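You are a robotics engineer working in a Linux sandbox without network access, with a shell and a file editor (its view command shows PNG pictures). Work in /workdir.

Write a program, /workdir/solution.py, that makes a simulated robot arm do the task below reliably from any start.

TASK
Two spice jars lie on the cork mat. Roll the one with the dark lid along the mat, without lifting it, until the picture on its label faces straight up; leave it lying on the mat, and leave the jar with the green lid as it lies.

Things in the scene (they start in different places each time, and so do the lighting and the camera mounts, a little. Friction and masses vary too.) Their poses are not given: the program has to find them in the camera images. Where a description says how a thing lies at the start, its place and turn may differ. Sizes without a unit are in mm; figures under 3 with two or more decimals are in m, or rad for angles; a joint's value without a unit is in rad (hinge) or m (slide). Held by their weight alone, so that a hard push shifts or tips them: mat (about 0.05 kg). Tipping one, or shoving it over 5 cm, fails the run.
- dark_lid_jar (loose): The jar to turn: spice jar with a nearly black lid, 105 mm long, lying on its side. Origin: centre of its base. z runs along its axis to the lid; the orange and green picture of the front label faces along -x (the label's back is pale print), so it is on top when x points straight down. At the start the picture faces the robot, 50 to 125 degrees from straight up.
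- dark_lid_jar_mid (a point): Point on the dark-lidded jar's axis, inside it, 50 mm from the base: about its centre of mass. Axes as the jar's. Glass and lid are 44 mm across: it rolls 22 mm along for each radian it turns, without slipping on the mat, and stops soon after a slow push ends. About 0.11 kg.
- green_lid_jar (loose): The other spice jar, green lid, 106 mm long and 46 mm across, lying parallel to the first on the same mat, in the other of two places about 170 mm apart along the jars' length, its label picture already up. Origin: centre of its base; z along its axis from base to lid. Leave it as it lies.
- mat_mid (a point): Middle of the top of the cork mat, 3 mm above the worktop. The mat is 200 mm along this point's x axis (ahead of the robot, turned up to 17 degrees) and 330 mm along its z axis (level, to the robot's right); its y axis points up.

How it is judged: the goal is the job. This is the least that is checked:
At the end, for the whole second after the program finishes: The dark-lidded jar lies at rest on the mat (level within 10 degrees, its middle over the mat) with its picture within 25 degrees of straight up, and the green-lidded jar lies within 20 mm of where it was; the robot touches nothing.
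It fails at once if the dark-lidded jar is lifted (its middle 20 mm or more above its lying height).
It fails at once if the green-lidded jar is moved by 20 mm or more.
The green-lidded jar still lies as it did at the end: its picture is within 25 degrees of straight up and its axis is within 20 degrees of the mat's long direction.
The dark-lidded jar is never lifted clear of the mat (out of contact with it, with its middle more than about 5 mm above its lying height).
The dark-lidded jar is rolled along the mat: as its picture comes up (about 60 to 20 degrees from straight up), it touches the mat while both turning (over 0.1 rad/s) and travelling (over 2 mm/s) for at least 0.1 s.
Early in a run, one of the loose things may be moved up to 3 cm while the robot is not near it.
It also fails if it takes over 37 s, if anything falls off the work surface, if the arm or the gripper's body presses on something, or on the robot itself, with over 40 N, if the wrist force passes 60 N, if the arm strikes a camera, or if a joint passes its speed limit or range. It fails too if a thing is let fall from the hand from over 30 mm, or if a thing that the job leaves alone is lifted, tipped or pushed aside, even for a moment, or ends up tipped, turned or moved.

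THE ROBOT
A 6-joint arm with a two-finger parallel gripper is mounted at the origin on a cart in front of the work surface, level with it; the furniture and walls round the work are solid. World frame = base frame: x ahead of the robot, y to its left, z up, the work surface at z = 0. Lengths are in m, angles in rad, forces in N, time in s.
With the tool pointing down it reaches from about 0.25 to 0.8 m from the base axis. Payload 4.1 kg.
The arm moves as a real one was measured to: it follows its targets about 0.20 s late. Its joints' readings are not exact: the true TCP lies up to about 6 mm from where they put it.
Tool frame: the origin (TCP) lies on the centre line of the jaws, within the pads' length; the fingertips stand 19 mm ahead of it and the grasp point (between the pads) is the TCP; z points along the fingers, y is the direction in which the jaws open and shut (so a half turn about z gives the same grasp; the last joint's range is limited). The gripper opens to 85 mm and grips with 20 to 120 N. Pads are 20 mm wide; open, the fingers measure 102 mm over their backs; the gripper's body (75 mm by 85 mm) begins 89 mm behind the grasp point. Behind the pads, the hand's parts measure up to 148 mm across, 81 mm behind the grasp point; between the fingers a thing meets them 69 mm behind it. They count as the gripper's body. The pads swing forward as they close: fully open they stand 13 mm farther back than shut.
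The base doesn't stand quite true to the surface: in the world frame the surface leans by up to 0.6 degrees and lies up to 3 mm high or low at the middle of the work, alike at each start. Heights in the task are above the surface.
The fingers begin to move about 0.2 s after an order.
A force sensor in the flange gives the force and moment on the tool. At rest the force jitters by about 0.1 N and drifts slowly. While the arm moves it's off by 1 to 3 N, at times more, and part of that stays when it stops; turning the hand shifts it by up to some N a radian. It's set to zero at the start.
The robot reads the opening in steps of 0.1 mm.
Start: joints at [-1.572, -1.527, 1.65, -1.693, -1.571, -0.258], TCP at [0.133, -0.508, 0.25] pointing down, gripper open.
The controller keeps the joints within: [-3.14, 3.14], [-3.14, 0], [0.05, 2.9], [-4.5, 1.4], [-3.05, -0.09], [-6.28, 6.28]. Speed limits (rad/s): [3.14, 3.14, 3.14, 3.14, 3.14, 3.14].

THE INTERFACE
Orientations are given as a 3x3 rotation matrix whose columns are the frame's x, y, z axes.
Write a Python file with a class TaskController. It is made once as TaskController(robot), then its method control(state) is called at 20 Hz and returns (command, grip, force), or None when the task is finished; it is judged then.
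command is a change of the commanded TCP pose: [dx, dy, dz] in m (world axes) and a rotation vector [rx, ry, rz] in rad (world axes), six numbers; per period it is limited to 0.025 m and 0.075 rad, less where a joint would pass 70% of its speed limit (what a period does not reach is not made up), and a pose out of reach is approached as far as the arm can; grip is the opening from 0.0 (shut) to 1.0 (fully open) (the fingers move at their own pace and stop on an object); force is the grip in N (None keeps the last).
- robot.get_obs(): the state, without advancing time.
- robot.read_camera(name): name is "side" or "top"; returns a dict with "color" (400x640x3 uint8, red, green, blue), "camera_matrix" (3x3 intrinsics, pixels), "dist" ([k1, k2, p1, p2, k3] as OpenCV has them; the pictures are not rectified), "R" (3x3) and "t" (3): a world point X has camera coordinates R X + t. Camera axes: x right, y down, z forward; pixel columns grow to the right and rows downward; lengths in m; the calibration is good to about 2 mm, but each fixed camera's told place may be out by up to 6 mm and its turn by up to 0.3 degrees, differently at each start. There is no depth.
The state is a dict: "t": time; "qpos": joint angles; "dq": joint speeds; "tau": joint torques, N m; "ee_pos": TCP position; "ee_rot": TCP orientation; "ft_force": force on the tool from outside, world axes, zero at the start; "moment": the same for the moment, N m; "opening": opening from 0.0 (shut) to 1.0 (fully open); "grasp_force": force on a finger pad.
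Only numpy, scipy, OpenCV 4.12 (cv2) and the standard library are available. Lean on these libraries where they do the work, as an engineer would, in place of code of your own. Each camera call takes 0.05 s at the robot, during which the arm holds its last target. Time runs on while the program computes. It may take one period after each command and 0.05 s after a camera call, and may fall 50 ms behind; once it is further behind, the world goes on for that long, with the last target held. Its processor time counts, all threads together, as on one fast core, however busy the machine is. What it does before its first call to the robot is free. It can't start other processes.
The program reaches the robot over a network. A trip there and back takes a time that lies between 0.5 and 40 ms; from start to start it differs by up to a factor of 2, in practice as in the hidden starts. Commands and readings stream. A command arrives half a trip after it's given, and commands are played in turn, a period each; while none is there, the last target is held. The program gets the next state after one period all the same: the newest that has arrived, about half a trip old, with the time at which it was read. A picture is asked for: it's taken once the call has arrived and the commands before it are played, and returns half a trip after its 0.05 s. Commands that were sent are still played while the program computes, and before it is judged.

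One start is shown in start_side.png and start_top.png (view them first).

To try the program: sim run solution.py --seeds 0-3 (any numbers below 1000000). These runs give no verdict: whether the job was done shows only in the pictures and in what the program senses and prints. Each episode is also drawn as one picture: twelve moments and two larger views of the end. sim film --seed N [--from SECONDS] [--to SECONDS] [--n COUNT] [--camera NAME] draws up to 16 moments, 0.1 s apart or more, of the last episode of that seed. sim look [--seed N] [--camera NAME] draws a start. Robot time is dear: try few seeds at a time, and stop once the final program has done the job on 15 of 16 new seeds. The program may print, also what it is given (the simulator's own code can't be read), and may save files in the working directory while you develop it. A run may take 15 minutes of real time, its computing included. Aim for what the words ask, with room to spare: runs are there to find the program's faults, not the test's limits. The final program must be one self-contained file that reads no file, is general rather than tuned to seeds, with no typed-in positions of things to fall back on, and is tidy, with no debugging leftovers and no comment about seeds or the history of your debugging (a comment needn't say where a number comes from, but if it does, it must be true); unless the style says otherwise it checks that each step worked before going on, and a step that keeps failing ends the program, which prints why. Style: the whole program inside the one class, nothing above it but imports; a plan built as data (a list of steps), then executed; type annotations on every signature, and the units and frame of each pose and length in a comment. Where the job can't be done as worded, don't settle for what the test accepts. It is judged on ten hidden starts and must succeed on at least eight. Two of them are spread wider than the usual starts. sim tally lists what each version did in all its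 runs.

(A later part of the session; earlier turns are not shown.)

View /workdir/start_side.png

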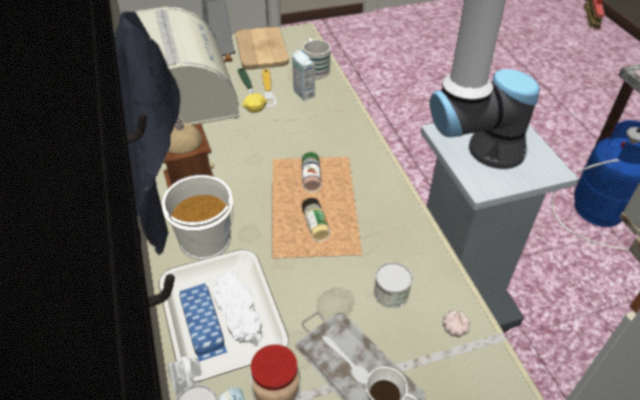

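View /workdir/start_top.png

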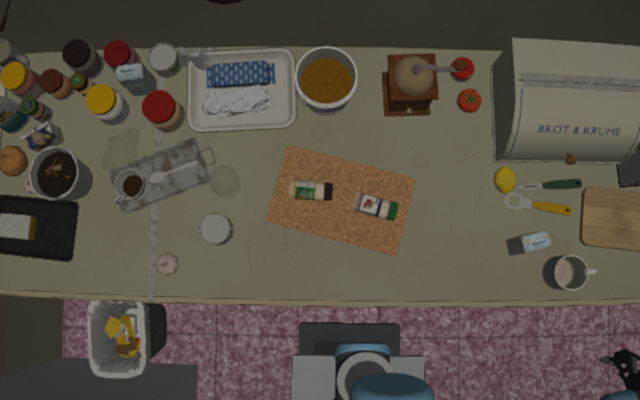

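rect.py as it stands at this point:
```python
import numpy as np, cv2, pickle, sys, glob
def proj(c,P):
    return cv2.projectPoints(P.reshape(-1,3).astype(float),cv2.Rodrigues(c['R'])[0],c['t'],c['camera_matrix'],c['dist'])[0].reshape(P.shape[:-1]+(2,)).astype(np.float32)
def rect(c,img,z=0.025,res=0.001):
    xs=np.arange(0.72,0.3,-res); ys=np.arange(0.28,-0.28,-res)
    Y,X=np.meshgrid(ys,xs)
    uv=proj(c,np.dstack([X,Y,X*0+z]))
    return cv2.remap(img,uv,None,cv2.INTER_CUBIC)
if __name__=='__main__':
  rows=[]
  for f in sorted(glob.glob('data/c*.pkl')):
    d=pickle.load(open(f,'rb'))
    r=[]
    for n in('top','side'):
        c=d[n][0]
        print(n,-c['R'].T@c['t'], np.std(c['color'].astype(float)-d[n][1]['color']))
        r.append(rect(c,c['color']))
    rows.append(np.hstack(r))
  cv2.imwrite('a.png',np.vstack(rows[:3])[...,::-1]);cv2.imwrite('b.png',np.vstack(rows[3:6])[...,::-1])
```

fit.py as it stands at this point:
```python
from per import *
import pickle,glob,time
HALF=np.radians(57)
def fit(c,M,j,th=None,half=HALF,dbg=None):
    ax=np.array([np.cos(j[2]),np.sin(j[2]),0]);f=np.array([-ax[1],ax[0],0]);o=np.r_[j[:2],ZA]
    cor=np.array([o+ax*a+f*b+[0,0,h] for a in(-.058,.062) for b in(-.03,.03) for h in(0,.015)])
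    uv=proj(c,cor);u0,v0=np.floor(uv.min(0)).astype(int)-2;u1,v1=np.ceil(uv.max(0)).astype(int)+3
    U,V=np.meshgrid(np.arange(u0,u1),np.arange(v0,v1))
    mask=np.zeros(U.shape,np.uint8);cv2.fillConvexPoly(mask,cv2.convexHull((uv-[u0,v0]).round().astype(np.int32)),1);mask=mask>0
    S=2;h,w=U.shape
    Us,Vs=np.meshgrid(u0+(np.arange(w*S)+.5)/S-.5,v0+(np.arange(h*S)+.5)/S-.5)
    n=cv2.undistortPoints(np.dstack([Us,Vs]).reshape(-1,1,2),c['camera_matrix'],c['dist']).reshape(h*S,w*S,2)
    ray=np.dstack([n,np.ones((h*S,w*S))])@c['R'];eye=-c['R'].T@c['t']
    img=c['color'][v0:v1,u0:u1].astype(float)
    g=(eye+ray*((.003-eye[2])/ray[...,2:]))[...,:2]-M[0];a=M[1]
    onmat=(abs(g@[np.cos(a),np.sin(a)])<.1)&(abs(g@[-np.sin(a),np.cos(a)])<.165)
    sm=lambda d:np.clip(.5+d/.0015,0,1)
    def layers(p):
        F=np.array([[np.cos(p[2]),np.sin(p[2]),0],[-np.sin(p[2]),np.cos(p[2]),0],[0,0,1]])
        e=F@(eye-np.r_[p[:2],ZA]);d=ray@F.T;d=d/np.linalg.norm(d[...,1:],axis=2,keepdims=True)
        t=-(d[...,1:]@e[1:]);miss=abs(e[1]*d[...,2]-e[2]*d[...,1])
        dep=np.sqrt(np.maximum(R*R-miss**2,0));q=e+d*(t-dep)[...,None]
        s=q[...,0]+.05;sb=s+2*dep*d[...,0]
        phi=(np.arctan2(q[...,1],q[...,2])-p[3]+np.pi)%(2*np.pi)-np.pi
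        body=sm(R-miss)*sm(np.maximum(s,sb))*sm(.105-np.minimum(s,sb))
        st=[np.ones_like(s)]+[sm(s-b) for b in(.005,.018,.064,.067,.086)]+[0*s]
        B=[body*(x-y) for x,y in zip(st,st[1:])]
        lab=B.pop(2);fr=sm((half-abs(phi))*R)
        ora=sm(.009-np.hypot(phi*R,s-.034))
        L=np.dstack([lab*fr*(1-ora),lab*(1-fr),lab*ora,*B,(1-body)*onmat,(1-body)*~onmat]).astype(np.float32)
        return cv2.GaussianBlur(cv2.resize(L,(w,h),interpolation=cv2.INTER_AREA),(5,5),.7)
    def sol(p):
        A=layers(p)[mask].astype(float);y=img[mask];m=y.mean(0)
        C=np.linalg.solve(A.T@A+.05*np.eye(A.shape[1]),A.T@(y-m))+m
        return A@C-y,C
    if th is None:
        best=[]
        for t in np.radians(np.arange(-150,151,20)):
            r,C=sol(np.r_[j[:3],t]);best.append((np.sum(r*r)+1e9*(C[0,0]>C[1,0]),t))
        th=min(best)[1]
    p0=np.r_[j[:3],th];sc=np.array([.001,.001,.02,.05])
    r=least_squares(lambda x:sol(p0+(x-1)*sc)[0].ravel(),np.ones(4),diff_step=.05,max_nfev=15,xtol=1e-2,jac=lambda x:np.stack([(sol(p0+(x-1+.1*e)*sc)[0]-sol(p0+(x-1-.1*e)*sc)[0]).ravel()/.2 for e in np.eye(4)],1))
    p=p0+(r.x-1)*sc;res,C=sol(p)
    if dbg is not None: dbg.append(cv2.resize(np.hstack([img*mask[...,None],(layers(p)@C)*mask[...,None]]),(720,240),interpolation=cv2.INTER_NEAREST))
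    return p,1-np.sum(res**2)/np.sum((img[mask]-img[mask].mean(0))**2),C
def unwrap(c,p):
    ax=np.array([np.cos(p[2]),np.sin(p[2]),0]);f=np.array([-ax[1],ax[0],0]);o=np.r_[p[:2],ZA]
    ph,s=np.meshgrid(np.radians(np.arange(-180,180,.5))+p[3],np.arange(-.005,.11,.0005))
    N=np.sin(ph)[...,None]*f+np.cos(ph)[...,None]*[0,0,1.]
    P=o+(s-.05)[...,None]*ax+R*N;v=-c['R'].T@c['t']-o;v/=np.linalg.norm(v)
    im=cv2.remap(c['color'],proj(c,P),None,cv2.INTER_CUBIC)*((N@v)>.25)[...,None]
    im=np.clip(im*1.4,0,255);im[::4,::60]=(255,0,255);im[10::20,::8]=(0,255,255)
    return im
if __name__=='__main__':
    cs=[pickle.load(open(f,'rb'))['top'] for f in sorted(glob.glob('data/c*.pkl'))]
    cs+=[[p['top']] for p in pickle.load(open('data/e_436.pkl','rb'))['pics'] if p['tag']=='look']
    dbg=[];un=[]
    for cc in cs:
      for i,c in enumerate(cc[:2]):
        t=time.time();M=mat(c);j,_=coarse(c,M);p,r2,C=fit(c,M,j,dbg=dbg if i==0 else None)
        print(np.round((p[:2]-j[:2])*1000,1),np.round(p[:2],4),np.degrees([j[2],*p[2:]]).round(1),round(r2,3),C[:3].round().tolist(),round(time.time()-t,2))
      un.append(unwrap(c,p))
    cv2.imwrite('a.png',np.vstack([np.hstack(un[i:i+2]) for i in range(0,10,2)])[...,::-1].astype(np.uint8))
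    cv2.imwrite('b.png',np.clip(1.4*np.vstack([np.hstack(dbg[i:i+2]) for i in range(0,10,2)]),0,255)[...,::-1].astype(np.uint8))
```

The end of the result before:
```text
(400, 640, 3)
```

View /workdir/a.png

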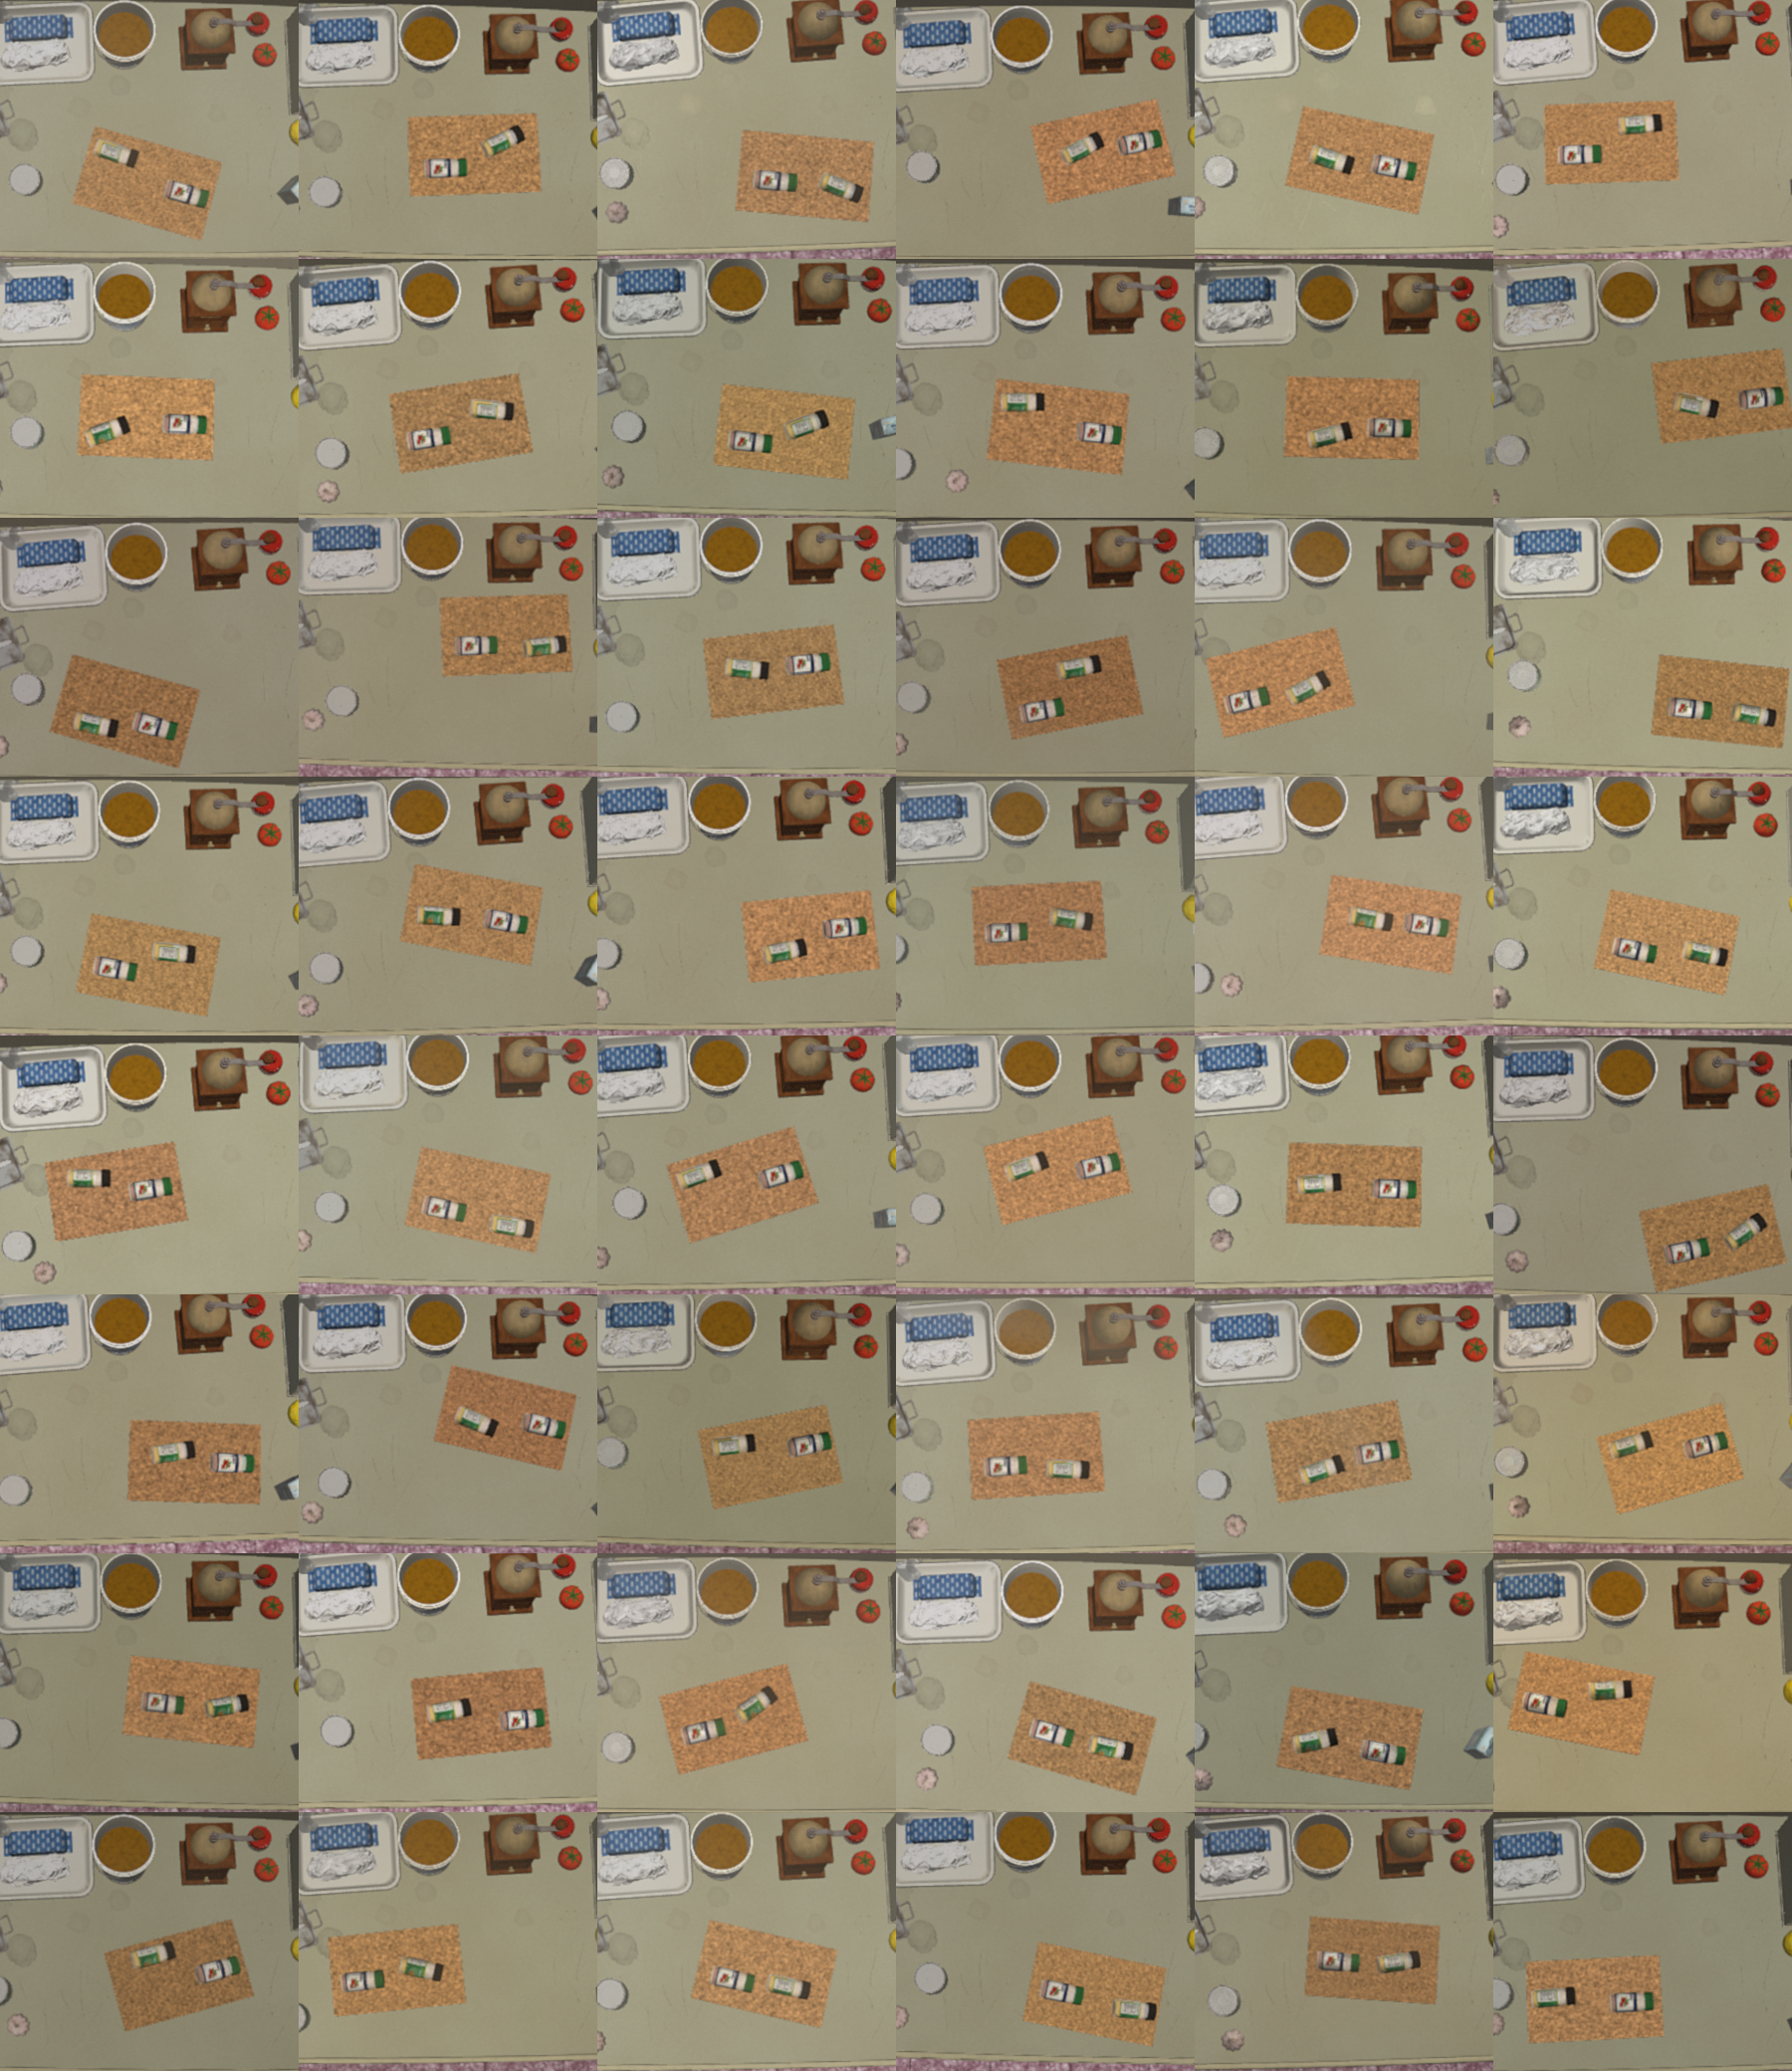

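```bash
cd /workdir; cat > solution.py <<'E'
from typing import Any, Callable, Iterator, NamedTuple, Optional

import cv2
import numpy as np
from scipy.optimize import minimize
from scipy.spatial.transform import Rotation


class TaskController:
    """Rolls the dark-lidded jar along the mat until its picture faces up.

    The top camera measures the jar; the sides of the two fingers push it; the
    hand withdraws and the jar is measured again. A first stroke stops short on
    purpose: it shows where the fingers meet the jar, which cancels the errors
    of the camera mount and of the arm for the strokes that follow.

    Lengths are in m and angles in rad, in the world frame, unless noted.
    """

    class Failure(Exception):
        """A step did not work; the message says why."""

    class Step(NamedTuple):
        name: str
        action: Callable[..., Iterator[np.ndarray]]  # yields one command a period
        args: tuple = ()

    class Mat(NamedTuple):
        centre: np.ndarray  # world xy, m
        axes: np.ndarray    # columns: world xy directions of the short and long side
        colour: np.ndarray  # RGB of the cork

    class Jar(NamedTuple):
        mid: np.ndarray     # world xy of the jar's middle, m
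        axis: np.ndarray    # world xy direction from base to lid
        across: np.ndarray  # world xy direction, a quarter turn left of the axis
        roll: float         # rad, the picture's lean from straight up towards `across`

    # Things, m. Places on the jar are measured along its axis from its base.
    RADIUS = 0.022
    LENGTH = 0.105
    MID = 0.050
    LID_MID = 0.095
    MAT_HALF = np.array([0.100, 0.165])  # along the mat's short and long side
    MAT_TOP = 0.003                      # world z
    AXIS_Z = MAT_TOP + RADIUS            # world z

    # Hand. Heights are world z of the TCP, m.
    OPENING = 0.35                       # two contacts, either side of the jar's middle
    GRIP_FORCE = 20.0                    # N
    TOUCH = RADIUS + 0.010               # m, TCP to jar axis when the pads' sides touch
    HAND_HALF = np.array([0.045, 0.080])  # m, footprint along tool x and y
    PUSH_Z = 0.032                       # fingertips halfway between mat and jar axis
    HOVER_Z = 0.090                      # fingertips above both jars
    LOOK_Z = 0.200                       # fingertips above the clutter
    WRIST_Z = LOOK_Z + 0.30              # world z of the wrist while looking
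    LOOK_BACK = 0.12                     # m, wrist to the camera's line of sight
    MIN_REACH = 0.28                     # m from the base axis

    # Motion.
    PERIOD = 0.05                        # s
    TRAVEL_SPEED = 0.40                  # m/s, peak
    LOWER_SPEED = 0.09                   # m/s, peak
    PUSH_SPEED = 0.03                    # m/s, peak
    TURN_SPEED = 1.0                     # rad/s, peak
    FORCE_LIMIT = 12.0                   # N, change during a guarded move
    STROKE_DEADLINE = 28.0               # s, latest start of a stroke

    # Rolling.
    TOLERANCE = np.radians(6)            # picture to straight up, to call it done
    FIRST_GAP = 0.018                    # m, fingers to jar before they have met it
    KNOWN_GAP = 0.008                    # m, the same once they have
    STOP_SHORT = 0.011                   # m, held back on a first stroke
    EDGE_MARGIN = 0.008                  # m, jar's middle to the mat's edge
    MAX_STROKES = 5
    MAX_FAILURES = 3

    # Vision.
    CELL = 0.002                         # m, cell of the plan view
    MIN_FIT = 0.7                        # share of the picture's variance the model explains

    def __init__(self, robot: Any) -> None:
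        self.robot = robot
        # World xy of the plan view's cells, m: the workspace ahead of the robot.
        self.grid = np.stack(np.meshgrid(np.arange(0.25, 0.86, self.CELL),
                                         np.arange(-0.45, 0.45, self.CELL), indexing="ij"), -1)
        self.skin = self._draw_skin()
        self.state = robot.get_obs()
        self.target_pos = np.array(self.state["ee_pos"])  # commanded TCP, world, m
        self.target_rot = np.array(self.state["ee_rot"])  # commanded TCP, world
        self.mat: Optional[TaskController.Mat] = None
        self.jar: Optional[TaskController.Jar] = None
        self.eye = np.zeros(3)             # top camera, world, m
        self.obstacles = np.empty((0, 2))  # world xy of all but the jar, mat and worktop, m
        self.side_view = np.empty(0)       # colours on the jar in the last side picture
        # TCP to jar axis at contact, as arm and camera report them, m, by push direction.
        self.contact: dict[float, float] = {}
        self.commands = self._run()

    def control(self, state: dict) -> Optional[tuple[np.ndarray, float, float]]:
        self.state = state
        command = next(self.commands, None)
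        return None if command is None else (command, self.OPENING, self.GRIP_FORCE)

    # ------------------------------------------------------------------ plans

    def _run(self) -> Iterator[np.ndarray]:
        """Plans, executes and plans again until the picture is seen to be up."""
        planner = self._plan_survey
        strokes = failures = 0
        while True:
            try:
                for step in planner():
                    yield from step.action(*step.args)
                    strokes += step.name == "push"
            except self.Failure as failure:
                failures += 1
                print(f"A step failed: {failure}")
                yield from self._rise()
                if failures >= self.MAX_FAILURES:
                    print(f"Giving up after {failures} failures, the last: {failure}")
                    return
                planner = self._plan_survey if self.jar is None else self._plan_look
                continue
            lean = f"the picture is {abs(np.degrees(self.jar.roll)):.0f} degrees from straight up"
            if abs(self.jar.roll) <= self.TOLERANCE:
                print(f"Done: {lean}.")
                return
            if strokes >= self.MAX_STROKES or self.state["t"] > self.STROKE_DEADLINE:
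                print(f"Stopping, out of strokes or time: {lean}.")
                return
            if self._choose_travel() == 0.0:
                print(f"Stopping, no room to roll any further: {lean}.")
                return
            planner = self._plan_stroke

    def _plan_survey(self) -> list[Step]:
        return [self.Step("measure", self._measure), self.Step("swing in", self._swing_in),
                *self._plan_look()]

    def _plan_look(self) -> list[Step]:
        return [self.Step("clear the view", self._clear_view), self.Step("measure", self._measure)]

    def _plan_stroke(self) -> list[Step]:
        travel = self._choose_travel()
        sense = float(np.sign(travel))
        known = sense in self.contact
        touch = self.contact.get(sense, self.TOUCH)
        gap = self.KNOWN_GAP if known else self.FIRST_GAP
        distance = abs(travel) - (0.0 if known else self.STOP_SHORT)
        ahead = sense * self.jar.across
        start = self.jar.mid - (min(touch, self.TOUCH + self.FIRST_GAP) + gap) * ahead  # world xy of the TCP
        end = self.jar.mid + (distance - touch) * ahead
        back = end - self.KNOWN_GAP * ahead
        rot = self._hand_rotation()
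        Step = self.Step
        return [
            Step("hover", self._move, (np.r_[start, self.HOVER_Z], rot, self.TRAVEL_SPEED)),
            Step("settle", self._settle),
            *([] if self.contact else [Step("check the jar", self._check_unmoved)]),
            Step("lower", self._move, (np.r_[start, self.PUSH_Z], rot, self.LOWER_SPEED, True)),
            Step("push", self._move, (np.r_[end, self.PUSH_Z], rot, self.PUSH_SPEED, True)),
            Step("settle", self._settle),
            Step("back off", self._move, (np.r_[back, self.PUSH_Z], rot, self.LOWER_SPEED)),
            Step("rise", self._rise),
            *self._plan_look(),
            Step("note the contact", self._note_contact, (sense, end, ahead)),
        ]

    def _choose_travel(self) -> float:
        """How far to roll along `across`, m: the short way if there is room, else the long way.

        With room for neither, as much of the short way as fits; 0 if that is next to nothing.
        """
        short = -self.jar.roll * self.RADIUS
        long = short - np.sign(short) * 2 * np.pi * self.RADIUS
        slack = self.TOLERANCE * self.RADIUS
        part = next((t for t in np.linspace(short, 0.0, 50) if self._has_room(t)), 0.0)
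        if abs(short - part) > slack / 2 and abs(short) > 2 * slack and self._has_room(long):
            return long
        return part if abs(part) > slack / 2 else 0.0

    def _has_room(self, travel: float) -> bool:
        """Whether the jar stays on the mat and meets nothing over `travel` (m along `across`)."""
        jar = self.jar
        if not self._on_mat(jar.mid + travel * jar.across, -self.EDGE_MARGIN):
            return False
        ahead = np.sign(travel) * jar.across
        forward, sideways = ((self.obstacles - jar.mid) @ np.c_[ahead, jar.axis]).T
        in_path = ((forward > 0) & (forward < abs(travel) + self.RADIUS)
                   & (abs(sideways + self.MID - self.LENGTH / 2) < self.LENGTH / 2 + self.CELL))
        # Beyond the mat's far edge the clutter is tall enough to meet the hand.
        under_hand = ((abs(forward + self.TOUCH + self.FIRST_GAP) < self.HAND_HALF[0])
                      & (abs(sideways) < self.HAND_HALF[1])
                      & ((self.obstacles - self.mat.centre) @ self.mat.axes[:, 0] > self.MAT_HALF[0]))
        return not (in_path | under_hand).any()

    def _hand_rotation(self) -> np.ndarray:
        """Tool pointing down, its jaws along the jar, by the smaller turn (world)."""
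        y = np.r_[self.jar.axis, 0.0]
        y = y if y @ self.target_rot[:, 1] >= 0 else -y
        z = np.array([0.0, 0.0, -1.0])
        return np.c_[np.cross(y, z), y, z]

    def _look_position(self) -> np.ndarray:
        """World position of the TCP, m, that leaves the top camera a clear view of the jar."""
        sight = self.jar.mid + (self.eye[:2] - self.jar.mid) * self.WRIST_Z / self.eye[2]
        spot = sight - [self.LOOK_BACK, 0.0]
        return np.r_[spot * max(1.0, self.MIN_REACH / np.linalg.norm(spot)), self.LOOK_Z]

    # ------------------------------------------------------------------ steps

    def _move(self, pos: np.ndarray, rot: np.ndarray, speed: float,
              guarded: bool = False) -> Iterator[np.ndarray]:
        """Eased straight move of the TCP to a world pose (m), at a peak `speed` (m/s)."""
        shift = pos - self.target_pos
        turn = Rotation.from_matrix(rot @ self.target_rot.T).as_rotvec()
        duration = np.pi / 2 * max(np.linalg.norm(shift) / speed,
                                   np.linalg.norm(turn) / self.TURN_SPEED)
        phase = np.linspace(0.0, np.pi, max(int(np.ceil(duration / self.PERIOD)), 5) + 1)
        rest_force = np.array(self.state["ft_force"])
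        for share in np.diff(-np.cos(phase) / 2):
            if guarded and np.linalg.norm(self.state["ft_force"] - rest_force) > self.FORCE_LIMIT:
                raise self.Failure("the fingers met something firm")
            self.target_pos = self.target_pos + share * shift
            self.target_rot = Rotation.from_rotvec(share * turn).as_matrix() @ self.target_rot
            yield share * np.r_[shift, turn]

    def _settle(self) -> Iterator[np.ndarray]:
        """Waits until the arm has caught up with its target."""
        for period in range(20):
            yield np.zeros(6)
            if period >= 4 and np.linalg.norm(self.state["ee_pos"] - self.target_pos) < 0.0015:
                return
        self.target_pos = np.array(self.state["ee_pos"])
        self.target_rot = np.array(self.state["ee_rot"])
        raise self.Failure("the arm did not reach its target")

    def _rise(self) -> Iterator[np.ndarray]:
        above = np.r_[self.target_pos[:2], max(self.target_pos[2], self.HOVER_Z)]
        yield from self._move(above, self.target_rot, self.TRAVEL_SPEED / 2)

    def _swing_in(self) -> Iterator[np.ndarray]:
        """Goes halfway round the base towards the jar, so as not to cut close past it."""
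        here, there = self.target_pos[:2], self._look_position()[:2]
        bearing = here / np.linalg.norm(here) + there / np.linalg.norm(there)
        reach = (np.linalg.norm(here) + np.linalg.norm(there)) / 2
        via = np.r_[bearing * reach / np.linalg.norm(bearing), self.target_pos[2]]
        yield from self._move(via, self._hand_rotation(), self.TRAVEL_SPEED)

    def _clear_view(self) -> Iterator[np.ndarray]:
        yield from self._move(self._look_position(), self.target_rot, self.TRAVEL_SPEED)
        yield from self._settle()

    def _measure(self) -> Iterator[np.ndarray]:
        """Finds the jar and what is in its way; the mat too, while the arm hides none of it."""
        top, side = self.robot.read_camera("top"), self.robot.read_camera("side")
        self.eye = -top["R"].T @ top["t"]
        self.mat = self._find_mat(top)
        self.jar = self._fit_jar(top, self._find_lid(top))
        self.obstacles = self._find_obstacles(top)
        self.side_view = self._jar_colours(side)
        yield np.zeros(6)

    def _check_unmoved(self) -> Iterator[np.ndarray]:
        """Checks with the side camera that the jar still lies where it was measured."""
        change = self._jar_colours(self.robot.read_camera("side")) - self.side_view
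        if np.abs(change).mean() > 15:
            raise self.Failure("the jar has moved since it was measured")
        yield np.zeros(6)

    def _note_contact(self, sense: float, end: np.ndarray, ahead: np.ndarray) -> Iterator[np.ndarray]:
        """Notes how far the jar lies `ahead` of where the push ended (`end`: world xy, m)."""
        self.contact[sense] = float((self.jar.mid - end) @ ahead)
        yield np.zeros(6)

    # ----------------------------------------------------------------- vision

    @staticmethod
    def _project(camera: dict, points: np.ndarray) -> np.ndarray:
        """Pixels (column, row) of world points (m), for a lens with radial distortion."""
        local = points @ camera["R"].T + camera["t"]
        flat = local[..., :2] / local[..., 2:]
        k1, k2, _, _, k3 = camera["dist"]
        flat = flat * np.polyval([k3, k2, k1, 1.0], (flat ** 2).sum(-1, keepdims=True))
        matrix = camera["camera_matrix"]
        return (flat * np.diag(matrix)[:2] + matrix[:2, 2]).astype(np.float32)

    def _sample(self, camera: dict, xy: np.ndarray, z: float) -> np.ndarray:
        """RGB seen at a 2-D array of world xy points at world height `z`, m."""
        pixels = self._project(camera, np.dstack([xy, np.full(xy.shape[:2], z)]))
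        return cv2.remap(camera["color"], pixels, None, cv2.INTER_LINEAR).astype(np.float32)

    def _on_mat(self, xy: np.ndarray, grow: float = 0.0) -> np.ndarray:
        """Whether world xy points lie on the mat, grown by `grow` on each side, m."""
        return (abs((xy - self.mat.centre) @ self.mat.axes) < self.MAT_HALF + grow).all(-1)

    @staticmethod
    def _open(mask: np.ndarray, cells: int) -> np.ndarray:
        """The mask without its parts thinner than `cells`."""
        kernel = np.ones((cells, cells), np.uint8)
        return cv2.morphologyEx(mask.astype(np.uint8), cv2.MORPH_OPEN, kernel) > 0

    def _largest_blob(self, mask: np.ndarray, what: str) -> np.ndarray:
        count, labels, stats, _ = cv2.connectedComponentsWithStats(mask.astype(np.uint8))
        if count < 2:
            raise self.Failure(f"{what} is not in view")
        return labels == 1 + stats[1:, cv2.CC_STAT_AREA].argmax()

    @staticmethod
    def _is_cork(view: np.ndarray) -> np.ndarray:
        red, green, blue = np.moveaxis(cv2.blur(view, (3, 3)), -1, 0)
        total = red + green + blue
        return (red - green > 0.06 * total) & (green - blue > 0.03 * total)

    def _find_mat(self, camera: dict) -> Mat:
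        """The mat; where the arm hides part of it, the one found before."""
        view = self._sample(camera, self.grid, self.MAT_TOP)
        cork = self._largest_blob(self._open(self._is_cork(view), 5), "the mat")
        corners = cv2.boxPoints(cv2.minAreaRect(self.grid[cork].astype(np.float32)))
        sides = np.diff(corners[:3], axis=0)
        sides = sides[np.argsort(np.linalg.norm(sides, axis=1))]
        size = np.linalg.norm(sides, axis=1)
        if abs(size - 2 * self.MAT_HALF).max() < 0.012:
            axes = sides.T / size * np.sign(sides[0, 0])
            return self.Mat(corners.mean(0), axes, np.median(view[cork], axis=0))
        if self.mat is None:
            raise self.Failure("no cork patch has the mat's size")
        return self.mat

    def _find_lid(self, camera: dict) -> np.ndarray:
        """Rough world x, y (m) and heading (rad) of the jar, from its dark lid and pale neck."""
        view = self._sample(camera, self.grid, self.AXIS_Z + self.RADIUS / 2)
        dark = (view.max(-1) < 0.4 * self.mat.colour[0]) & self._on_mat(self.grid, 0.03)
        count, labels = cv2.connectedComponents(self._open(dark, 5).astype(np.uint8))
        blobs = [labels == k for k in range(1, count)]
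        areas = [blob.sum() * self.CELL ** 2 for blob in blobs]
        lids = [blob for blob, area in zip(blobs, areas) if 3e-4 < area < 12e-4]
        if not lids:
            raise self.Failure("the dark lid is not in view")
        cells = self.grid[lids[np.argmin([view[lid][:, 1].mean() for lid in lids])]]
        lid = cells.mean(0)
        axis = np.linalg.eigh(np.cov(cells.T))[1][:, 0]
        blue = [view[np.linalg.norm(self.grid - lid - step * axis, axis=-1) < 0.007, 2].mean()
                for step in (-0.02, 0.02)]
        axis = axis if blue[0] > blue[1] else -axis
        return np.r_[lid - (self.LID_MID - self.MID) * axis, np.arctan2(axis[1], axis[0])]

    @staticmethod
    def _draw_skin() -> np.ndarray:
        """The jar's side, unrolled, RGB. Rows: mm from the base. Columns: degrees, picture at 180."""
        skin = np.empty((106, 361, 3), np.float32)
        skin[:5] = (125, 110, 90)              # glass heel
        skin[5:] = (160, 135, 75)              # spice
        skin[55:] = (155, 142, 130)            # neck
        skin[18:67, 27:334] = (110, 120, 50)   # label's border
        skin[19:64, 31:330] = (140, 139, 125)  # pale print
        skin[19:64, 110:251] = (33, 80, 42)    # green front
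        cv2.ellipse(skin, (180, 42), (52, 17), 0, 0, 360, (65, 98, 68), -1)
        cv2.ellipse(skin, (180, 33), (27, 8), 0, 0, 360, (125, 90, 42), -1)
        skin[86:] = (28, 25, 22)               # lid
        return cv2.GaussianBlur(skin, (0, 0), 1.5, sigmaY=0.6)

    def _fit_jar(self, camera: dict, rough: np.ndarray) -> Jar:
        """Fits a rendered jar to the picture, from a rough world x, y (m) and heading (rad)."""
        eye = -camera["R"].T @ camera["t"]
        frame = Rotation.from_euler("z", rough[2]).as_matrix()
        box = np.array([[x, y, z] for x in (-0.058, 0.062) for y in (-0.03, 0.03) for z in (0, 0.015)])
        outline = self._project(camera, box @ frame.T + np.r_[rough[:2], self.AXIS_Z])
        outline = cv2.convexHull(outline.round().astype(np.int32))
        left, top, width, height = cv2.boundingRect(outline)
        inside = cv2.fillConvexPoly(np.zeros((height, width), np.uint8), outline - (left, top), 1) > 0
        seen = camera["color"][top:top + height, left:left + width][inside].astype(float)

        # World directions of four rays a pixel.
        pixels = np.dstack(np.meshgrid(left - 0.25 + np.arange(2 * width) / 2,
                                       top - 0.25 + np.arange(2 * height) / 2))
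        flat = cv2.undistortPoints(pixels.reshape(-1, 1, 2), camera["camera_matrix"], camera["dist"])
        rays = np.dstack([flat.reshape(pixels.shape), np.ones(pixels.shape[:2])]) @ camera["R"]
        cork = self._on_mat((eye + rays * (self.MAT_TOP - eye[2]) / rays[..., 2:])[..., :2])

        def misfit(pose: np.ndarray) -> float:
            """Unexplained share of the variance for world x, y (m), heading and roll (rad)."""
            to_world = Rotation.from_euler("z", pose[2]).as_matrix()
            origin = (eye - np.r_[pose[:2], self.AXIS_Z]) @ to_world  # x along the jar, z up, m
            ray = rays @ to_world
            ray /= np.hypot(ray[..., 1], ray[..., 2])[..., None]
            miss = abs(origin[1] * ray[..., 2] - origin[2] * ray[..., 1])
            depth = np.sqrt(np.maximum(self.RADIUS ** 2 - miss ** 2, 0.0))
            hit = origin - ray * (ray[..., 1:] @ origin[1:] + depth)[..., None]
            along = hit[..., 0] + self.MID
            around = np.degrees(np.arctan2(hit[..., 1], hit[..., 2]) - pose[3] + np.pi) % 360
            past_ends = abs(along + depth * ray[..., 0] - self.LENGTH / 2) - abs(depth * ray[..., 0])
            inset = np.minimum(self.RADIUS - miss, self.LENGTH / 2 - past_ends)
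            cover = np.clip(0.5 + inset / 0.0015, 0.0, 1.0)
            paint = cover[..., None] * cv2.remap(
                self.skin, around.astype(np.float32), (1000 * along).astype(np.float32),
                cv2.INTER_LINEAR, borderMode=cv2.BORDER_REPLICATE)
            layers = np.dstack([paint, paint * hit[..., 1:2], paint * hit[..., 2:3],
                                (1 - cover) * cork, (1 - cover) * ~cork]).astype(np.float32)
            layers = cv2.resize(layers, (width, height), interpolation=cv2.INTER_AREA)
            layers = cv2.GaussianBlur(layers, (5, 5), 0.7)[inside].astype(float)
            error = 0.0
            for channel in range(3):  # lighting and background are solved for, by channel
                basis = layers[:, [channel, channel + 3, channel + 6, 9, 10]]
                weights = np.linalg.lstsq(basis, seen[:, channel], rcond=None)[0]
                error += ((basis @ weights - seen[:, channel]) ** 2).sum()
            return error / (seen.var(0).sum() * len(seen))

        guess = min((np.r_[rough, roll] for roll in np.radians(np.arange(-180, 180, 15))), key=misfit)
        simplex = guess + np.vstack([np.zeros(4), np.diag([0.002, 0.002, 0.05, 0.15])])
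        best = minimize(misfit, guess, method="Nelder-Mead",
                        options={"initial_simplex": simplex, "xatol": 0.003, "fatol": 1e-4, "maxfev": 200})
        if 1 - best.fun < self.MIN_FIT:
            raise self.Failure("what lies at the dark lid does not look like the jar")
        x, y, heading, roll = best.x
        return self.Jar(np.array([x, y]), np.array([np.cos(heading), np.sin(heading)]),
                        np.array([-np.sin(heading), np.cos(heading)]), (roll + np.pi) % (2 * np.pi) - np.pi)

    def _find_obstacles(self, camera: dict) -> np.ndarray:
        """World xy (m) of the cells that show neither the jar, nor cork, nor bare worktop."""
        view = self._sample(camera, self.grid, self.AXIS_Z)
        worktop = np.median(view[self._on_mat(self.grid, 0.03) & ~self._on_mat(self.grid, 0.01)], axis=0)
        bare = np.linalg.norm(view - worktop, axis=-1) < 0.15 * np.linalg.norm(worktop)
        taken = ~self._is_cork(view) & (self._on_mat(self.grid, -0.008) | ~bare)
        along, across = np.moveaxis((self.grid - self.jar.mid) @ np.c_[self.jar.axis, self.jar.across], -1, 0)
        own = ((abs(along + self.MID - self.LENGTH / 2) < self.LENGTH / 2 + 0.008)
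               & (abs(across) < self.RADIUS + 0.006))
        return self.grid[self._open(taken & ~own, 3)]

    def _jar_colours(self, camera: dict) -> np.ndarray:
        """RGB seen over the measured place of the jar's top."""
        along, across = np.meshgrid(np.linspace(-0.045, 0.05, 20), np.linspace(-0.012, 0.012, 5))
        xy = self.jar.mid + along[..., None] * self.jar.axis + across[..., None] * self.jar.across
        return self._sample(camera, xy, self.AXIS_Z + self.RADIUS)
E
cat > off.py <<'E'
import numpy as np,cv2,pickle,glob,time,sys
import solution; from solution import TaskController as T
d0=pickle.load(open('data/c0.pkl','rb'))
class Rb:
    def get_obs(s): return d0['st']
    def read_camera(s,n): return s.c
fun=[0]
_m=solution.minimize
def mm(*a,**k):
    r=_m(*a,**k); fun[:]=[r.fun,r.nfev]; return r
solution.minimize=mm
def go(c,name,t=None):
    r=Rb(); r.c=c; t=t or T(r); t.robot=r; t0=time.time()
    try: list(t._measure())
    except T.Failure as e: print(name,'FAIL',e); return t
    j=t.jar; tr=t._choose_travel()
    print(name,j.mid.round(4),'yaw %.1f roll %.1f fit %.3f n %d'%(np.degrees(np.arctan2(*j.axis[::-1])),np.degrees(j.roll),1-fun[0],fun[1]),'rel',((j.mid-t.mat.centre)@t.mat.axes*1000).round(),'end',((j.mid-j.roll*.022*j.across-t.mat.centre)@t.mat.axes*1000).round(),'travel %.1f'%(tr*1000),'' if abs(tr+j.roll*.022)<1e-6 else '<<<<', 'long',t._has_room(-j.roll*.022-.138),'%.2fs'%(time.time()-t0))
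    return t
if __name__=='__main__':
  for f in sorted(glob.glob('data/c*.pkl')): go(pickle.load(open(f,'rb'))['top'][0],f)
  t=None
  for p in pickle.load(open('data/e_436.pkl','rb'))['pics']:
    if p['tag'] in('stage','look'): t=go(p['top'],p['tag'],t)
  if len(sys.argv)>1:
   for f in sorted(glob.glob('looks/*.png')):
    c=dict(d0['top'][0]); c['color']=cv2.imread(f)[...,::-1].copy(); go(c,f)
E
OMP_NUM_THREADS=1 python3 off.py 1
```

```text
data/c0.pkl [0.6627 0.0745] yaw -75.1 roll -80.9 fit 0.944 n 66 rel [54. 67.] end [85. 67.] travel 31.1  long False 0.26s
data/c1.pkl [ 0.5501 -0.1926] yaw -106.0 roll -104.7 fit 0.928 n 68 rel [ 30. -97.] end [ 70. -97.] travel 40.2  long True 0.27s
data/c2.pkl [ 0.5814 -0.1828] yaw -99.8 roll -62.5 fit 0.915 n 64 rel [-22.  54.] end [ 1. 59.] travel 24.0  long False 0.28s
data/c3.pkl [ 0.5082 -0.093 ] yaw -83.6 roll -54.1 fit 0.923 n 60 rel [  7. -77.] end [ 27. -70.] travel 20.8  long False 0.29s
data/c4.pkl [ 0.4354 -0.0031] yaw -98.3 roll -62.2 fit 0.928 n 62 rel [-41. -69.] end [-18. -66.] travel 23.9  long False 0.22s
data/c5.pkl [0.5526 0.0735] yaw -112.5 roll -52.7 fit 0.921 n 101 rel [ 3. 84.] end [23. 78.] travel 20.2  long False 0.29s
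stage [ 0.4353 -0.0032] yaw -98.2 roll -61.9 fit 0.928 n 93 rel [-41. -69.] end [-18. -66.] travel 23.8  long False 0.23s
look [ 0.448  -0.0047] yaw -98.1 roll -31.1 fit 0.917 n 75 rel [-29. -67.] end [-17. -66.] travel 11.9  long False 0.22s
look [ 0.4659 -0.007 ] yaw -97.7 roll 13.2 fit 0.899 n 78 rel [-11. -65.] end [-16. -66.] travel -5.1  long False 0.25s
look [ 0.4835 -0.0094] yaw -97.9 roll 59.0 fit 0.927 n 67 rel [  7. -63.] end [-16. -66.] travel -22.6  long False 0.20s
look [ 0.501  -0.0121] yaw -98.0 roll 111.0 fit 0.933 n 84 rel [ 24. -61.] end [-18. -66.] travel -42.6  long False 0.23s
looks/100.png FAIL the dark lid is not in view
looks/101.png [ 0.5216 -0.0882] yaw -64.5 roll -75.4 fit 0.868 n 57 rel [25. 63.] end [51. 51.] travel 28.9  long True 0.24s
looks/102.png [ 0.4132 -0.1795] yaw -112.8 roll -91.7 fit 0.885 n 71 rel [-20. -78.] end [ 14. -88.] travel 35.2  long False 0.26s
looks/103.png [ 0.5051 -0.0441] yaw -63.6 roll -97.7 fit 0.905 n 94 rel [ 13. -58.] end [ 49. -68.] travel 37.5  long True 0.30s
looks/104.png [0.4843 0.0721] yaw -109.7 roll -79.7 fit 0.942 n 56 rel [-16.  72.] end [15. 68.] travel 30.6  long False 0.23s
looks/105.png [0.5675 0.048 ] yaw -86.2 roll -88.4 fit 0.935 n 81 rel [38. 68.] end [72. 66.] travel 34.0  long True 0.24s
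looks/106.png [0.4526 0.1433] yaw -70.1 roll -59.8 fit 0.920 n 72 rel [-41.  96.] end [-20. 105.] travel 23.0  long False 0.26s
looks/107.png [ 0.5019 -0.0608] yaw -96.9 roll -123.9 fit 0.915 n 55 rel [19. 73.] end [65. 85.] travel 47.6  long True 0.20s
looks/108.png [ 0.4624 -0.0979] yaw -71.3 roll -115.5 fit 0.923 n 85 rel [ 18. -42.] end [ 57. -23.] travel 44.3  long True 0.27s
looks/109.png [0.5229 0.0966] yaw -90.6 roll -83.1 fit 0.929 n 83 rel [46. 98.] end [ 77. 102.] travel 31.9  long True 0.23s
looks/110.png [0.4423 0.0784] yaw -77.2 roll -99.1 fit 0.913 n 77 rel [-46.  58.] end [-9. 68.] travel 38.0  long False 0.31s
looks/111.png [ 0.5131 -0.0849] yaw -103.4 roll -123.8 fit 0.908 n 75 rel [-17. -77.] end [ 28. -61.] travel 47.5  long False 0.26s
looks/112.png [0.3728 0.1723] yaw -103.4 roll -66.2 fit 0.935 n 69 rel [-51.  61.] end [-26.  62.] travel 25.4  long False 0.24s
looks/113.png [ 0.553  -0.1907] yaw -84.1 roll -63.6 fit 0.816 n 58 rel [-36.  83.] end [-12.  81.] travel 24.4  long False 0.21s
looks/114.png [0.5032 0.0423] yaw -97.0 roll -85.8 fit 0.941 n 89 rel [ 12. -68.] end [ 44. -61.] travel 32.9  long True 0.23s
looks/115.png [ 0.5041 -0.0369] yaw -79.9 roll -77.9 fit 0.941 n 81 rel [41. 23.] end [71. 23.] travel 29.9  long False 0.26s
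looks/116.png [0.4572 0.1293] yaw -62.7 roll -90.0 fit 0.890 n 73 rel [-33.  60.] end [ 1. 52.] travel 34.5  long False 0.29s
looks/117.png [ 0.3877 -0.22  ] yaw -100.4 roll -79.1 fit 0.876 n 78 rel [-25. -72.] end [  6. -74.] travel 30.4  long False 0.24s
looks/118.png [ 0.443  -0.0128] yaw -97.1 roll -120.4 fit 0.920 n 124 rel [ 39. -48.] end [ 85. -44.] travel 46.2  long True 0.30s
looks/119.png [0.5322 0.0645] yaw -94.5 roll -50.1 fit 0.931 n 70 rel [-22.  84.] end [-3. 86.] travel 19.2  long False 0.22s
looks/120.png [ 0.4439 -0.0454] yaw -79.0 roll -76.0 fit 0.910 n 72 rel [-33. -75.] end [ -4. -79.] travel 29.2  long False 0.26s
looks/121.png [ 0.5235 -0.0187] yaw -99.6 roll -77.2 fit 0.851 n 63 rel [ 3. 73.] end [32. 79.] travel 29.6  long False 0.25s
looks/122.png FAIL the dark lid is not in view
looks/123.png [ 0.4389 -0.1048] yaw -103.4 roll -70.2 fit 0.911 n 70 rel [-11. -88.] end [ 16. -89.] travel 27.0  long False 0.24s
looks/124.png [0.5262 0.1879] yaw -91.1 roll -91.8 fit 0.937 n 74 rel [ 40. -62.] end [ 75. -56.] travel 35.3  long True 0.23s
looks/125.png FAIL the dark lid is not in view
looks/126.png [0.5332 0.156 ] yaw -70.9 roll -120.9 fit 0.922 n 80 rel [ 51. -97.] end [  97. -100.] travel -91.8 <<<< long True 0.30s
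looks/127.png [0.5509 0.0878] yaw -70.5 roll -113.0 fit 0.899 n 71 rel [ 22. -77.] end [ 65. -82.] travel 43.4  long True 0.29s
looks/128.png [0.5114 0.1013] yaw -86.7 roll -113.5 fit 0.916 n 74 rel [-2. 89.] end [41. 94.] travel 43.6  long False 0.24s
looks/129.png [ 0.3869 -0.2004] yaw -56.2 roll -76.7 fit 0.904 n 76 rel [-5. 70.] end [23. 59.] travel 29.5  long False 0.32s
looks/130.png [ 0.4852 -0.0127] yaw -82.9 roll -87.0 fit 0.926 n 92 rel [20. 61.] end [53. 67.] travel 33.4  long True 0.29s
looks/131.png [ 0.5615 -0.0259] yaw -114.4 roll -91.9 fit 0.938 n 117 rel [-29.  76.] end [ 5. 69.] travel 35.3  long False 0.34s
looks/132.png [0.5044 0.0747] yaw -84.4 roll -122.1 fit 0.910 n 75 rel [ 44. -87.] end [ 90. -83.] travel 46.9  long True 0.23s
looks/133.png [ 0.4457 -0.0082] yaw -94.1 roll -116.3 fit 0.894 n 79 rel [-39.  68.] end [ 6. 73.] travel 44.6  long False 0.22s
looks/134.png [0.4445 0.0968] yaw -71.7 roll -97.1 fit 0.910 n 63 rel [-40. -51.] end [ -3. -57.] travel 37.3  long False 0.24s
looks/135.png [0.5039 0.0719] yaw -73.2 roll -86.7 fit 0.886 n 75 rel [ 55. -90.] end [ 88. -91.] travel 33.3  long True 0.27s
looks/136.png [ 0.4951 -0.1413] yaw -81.3 roll -65.1 fit 0.880 n 70 rel [ -6. -76.] end [ 18. -69.] travel 25.0  long False 0.24s
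looks/137.png [0.487  0.0412] yaw -80.7 roll -73.0 fit 0.940 n 85 rel [ 11. -83.] end [ 39. -85.] travel 28.0  long False 0.27s
looks/138.png FAIL the dark lid is not in view
looks/139.png [ 0.3972 -0.1096] yaw -103.0 roll -64.9 fit 0.907 n 87 rel [ -5. -63.] end [ 20. -61.] travel 24.9  long False 0.27s
looks/140.png [0.4162 0.1129] yaw -79.0 roll -66.1 fit 0.927 n 73 rel [-24.  85.] end [-1. 95.] travel 25.4  long False 0.24s
looks/141.png [0.5384 0.1197] yaw -88.1 roll -70.6 fit 0.924 n 85 rel [ 40. -61.] end [ 66. -54.] travel 27.1  long True 0.24s
looks/142.png [0.5212 0.034 ] yaw -75.4 roll -66.4 fit 0.899 n 82 rel [ 60. -55.] end [ 86. -55.] travel 25.5  long True 0.27s
looks/143.png [0.4918 0.1072] yaw -103.5 roll -58.1 fit 0.862 n 85 rel [-4. 57.] end [17. 64.] travel 22.3  long False 0.27s
looks/144.png FAIL the dark lid is not in view
looks/145.png [ 0.3878 -0.1657] yaw -97.9 roll -109.0 fit 0.886 n 87 rel [-20. -90.] end [ 21. -87.] travel 41.9  long False 0.24s
looks/146.png [ 0.503  -0.0858] yaw -83.4 roll -104.8 fit 0.850 n 71 rel [ -3. -54.] end [ 36. -46.] travel 40.2  long False 0.23s
looks/147.png [0.4247 0.2574] yaw -86.2 roll -98.8 fit 0.912 n 67 rel [  7. -99.] end [  45. -101.] travel 37.9  long False 0.22s
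```

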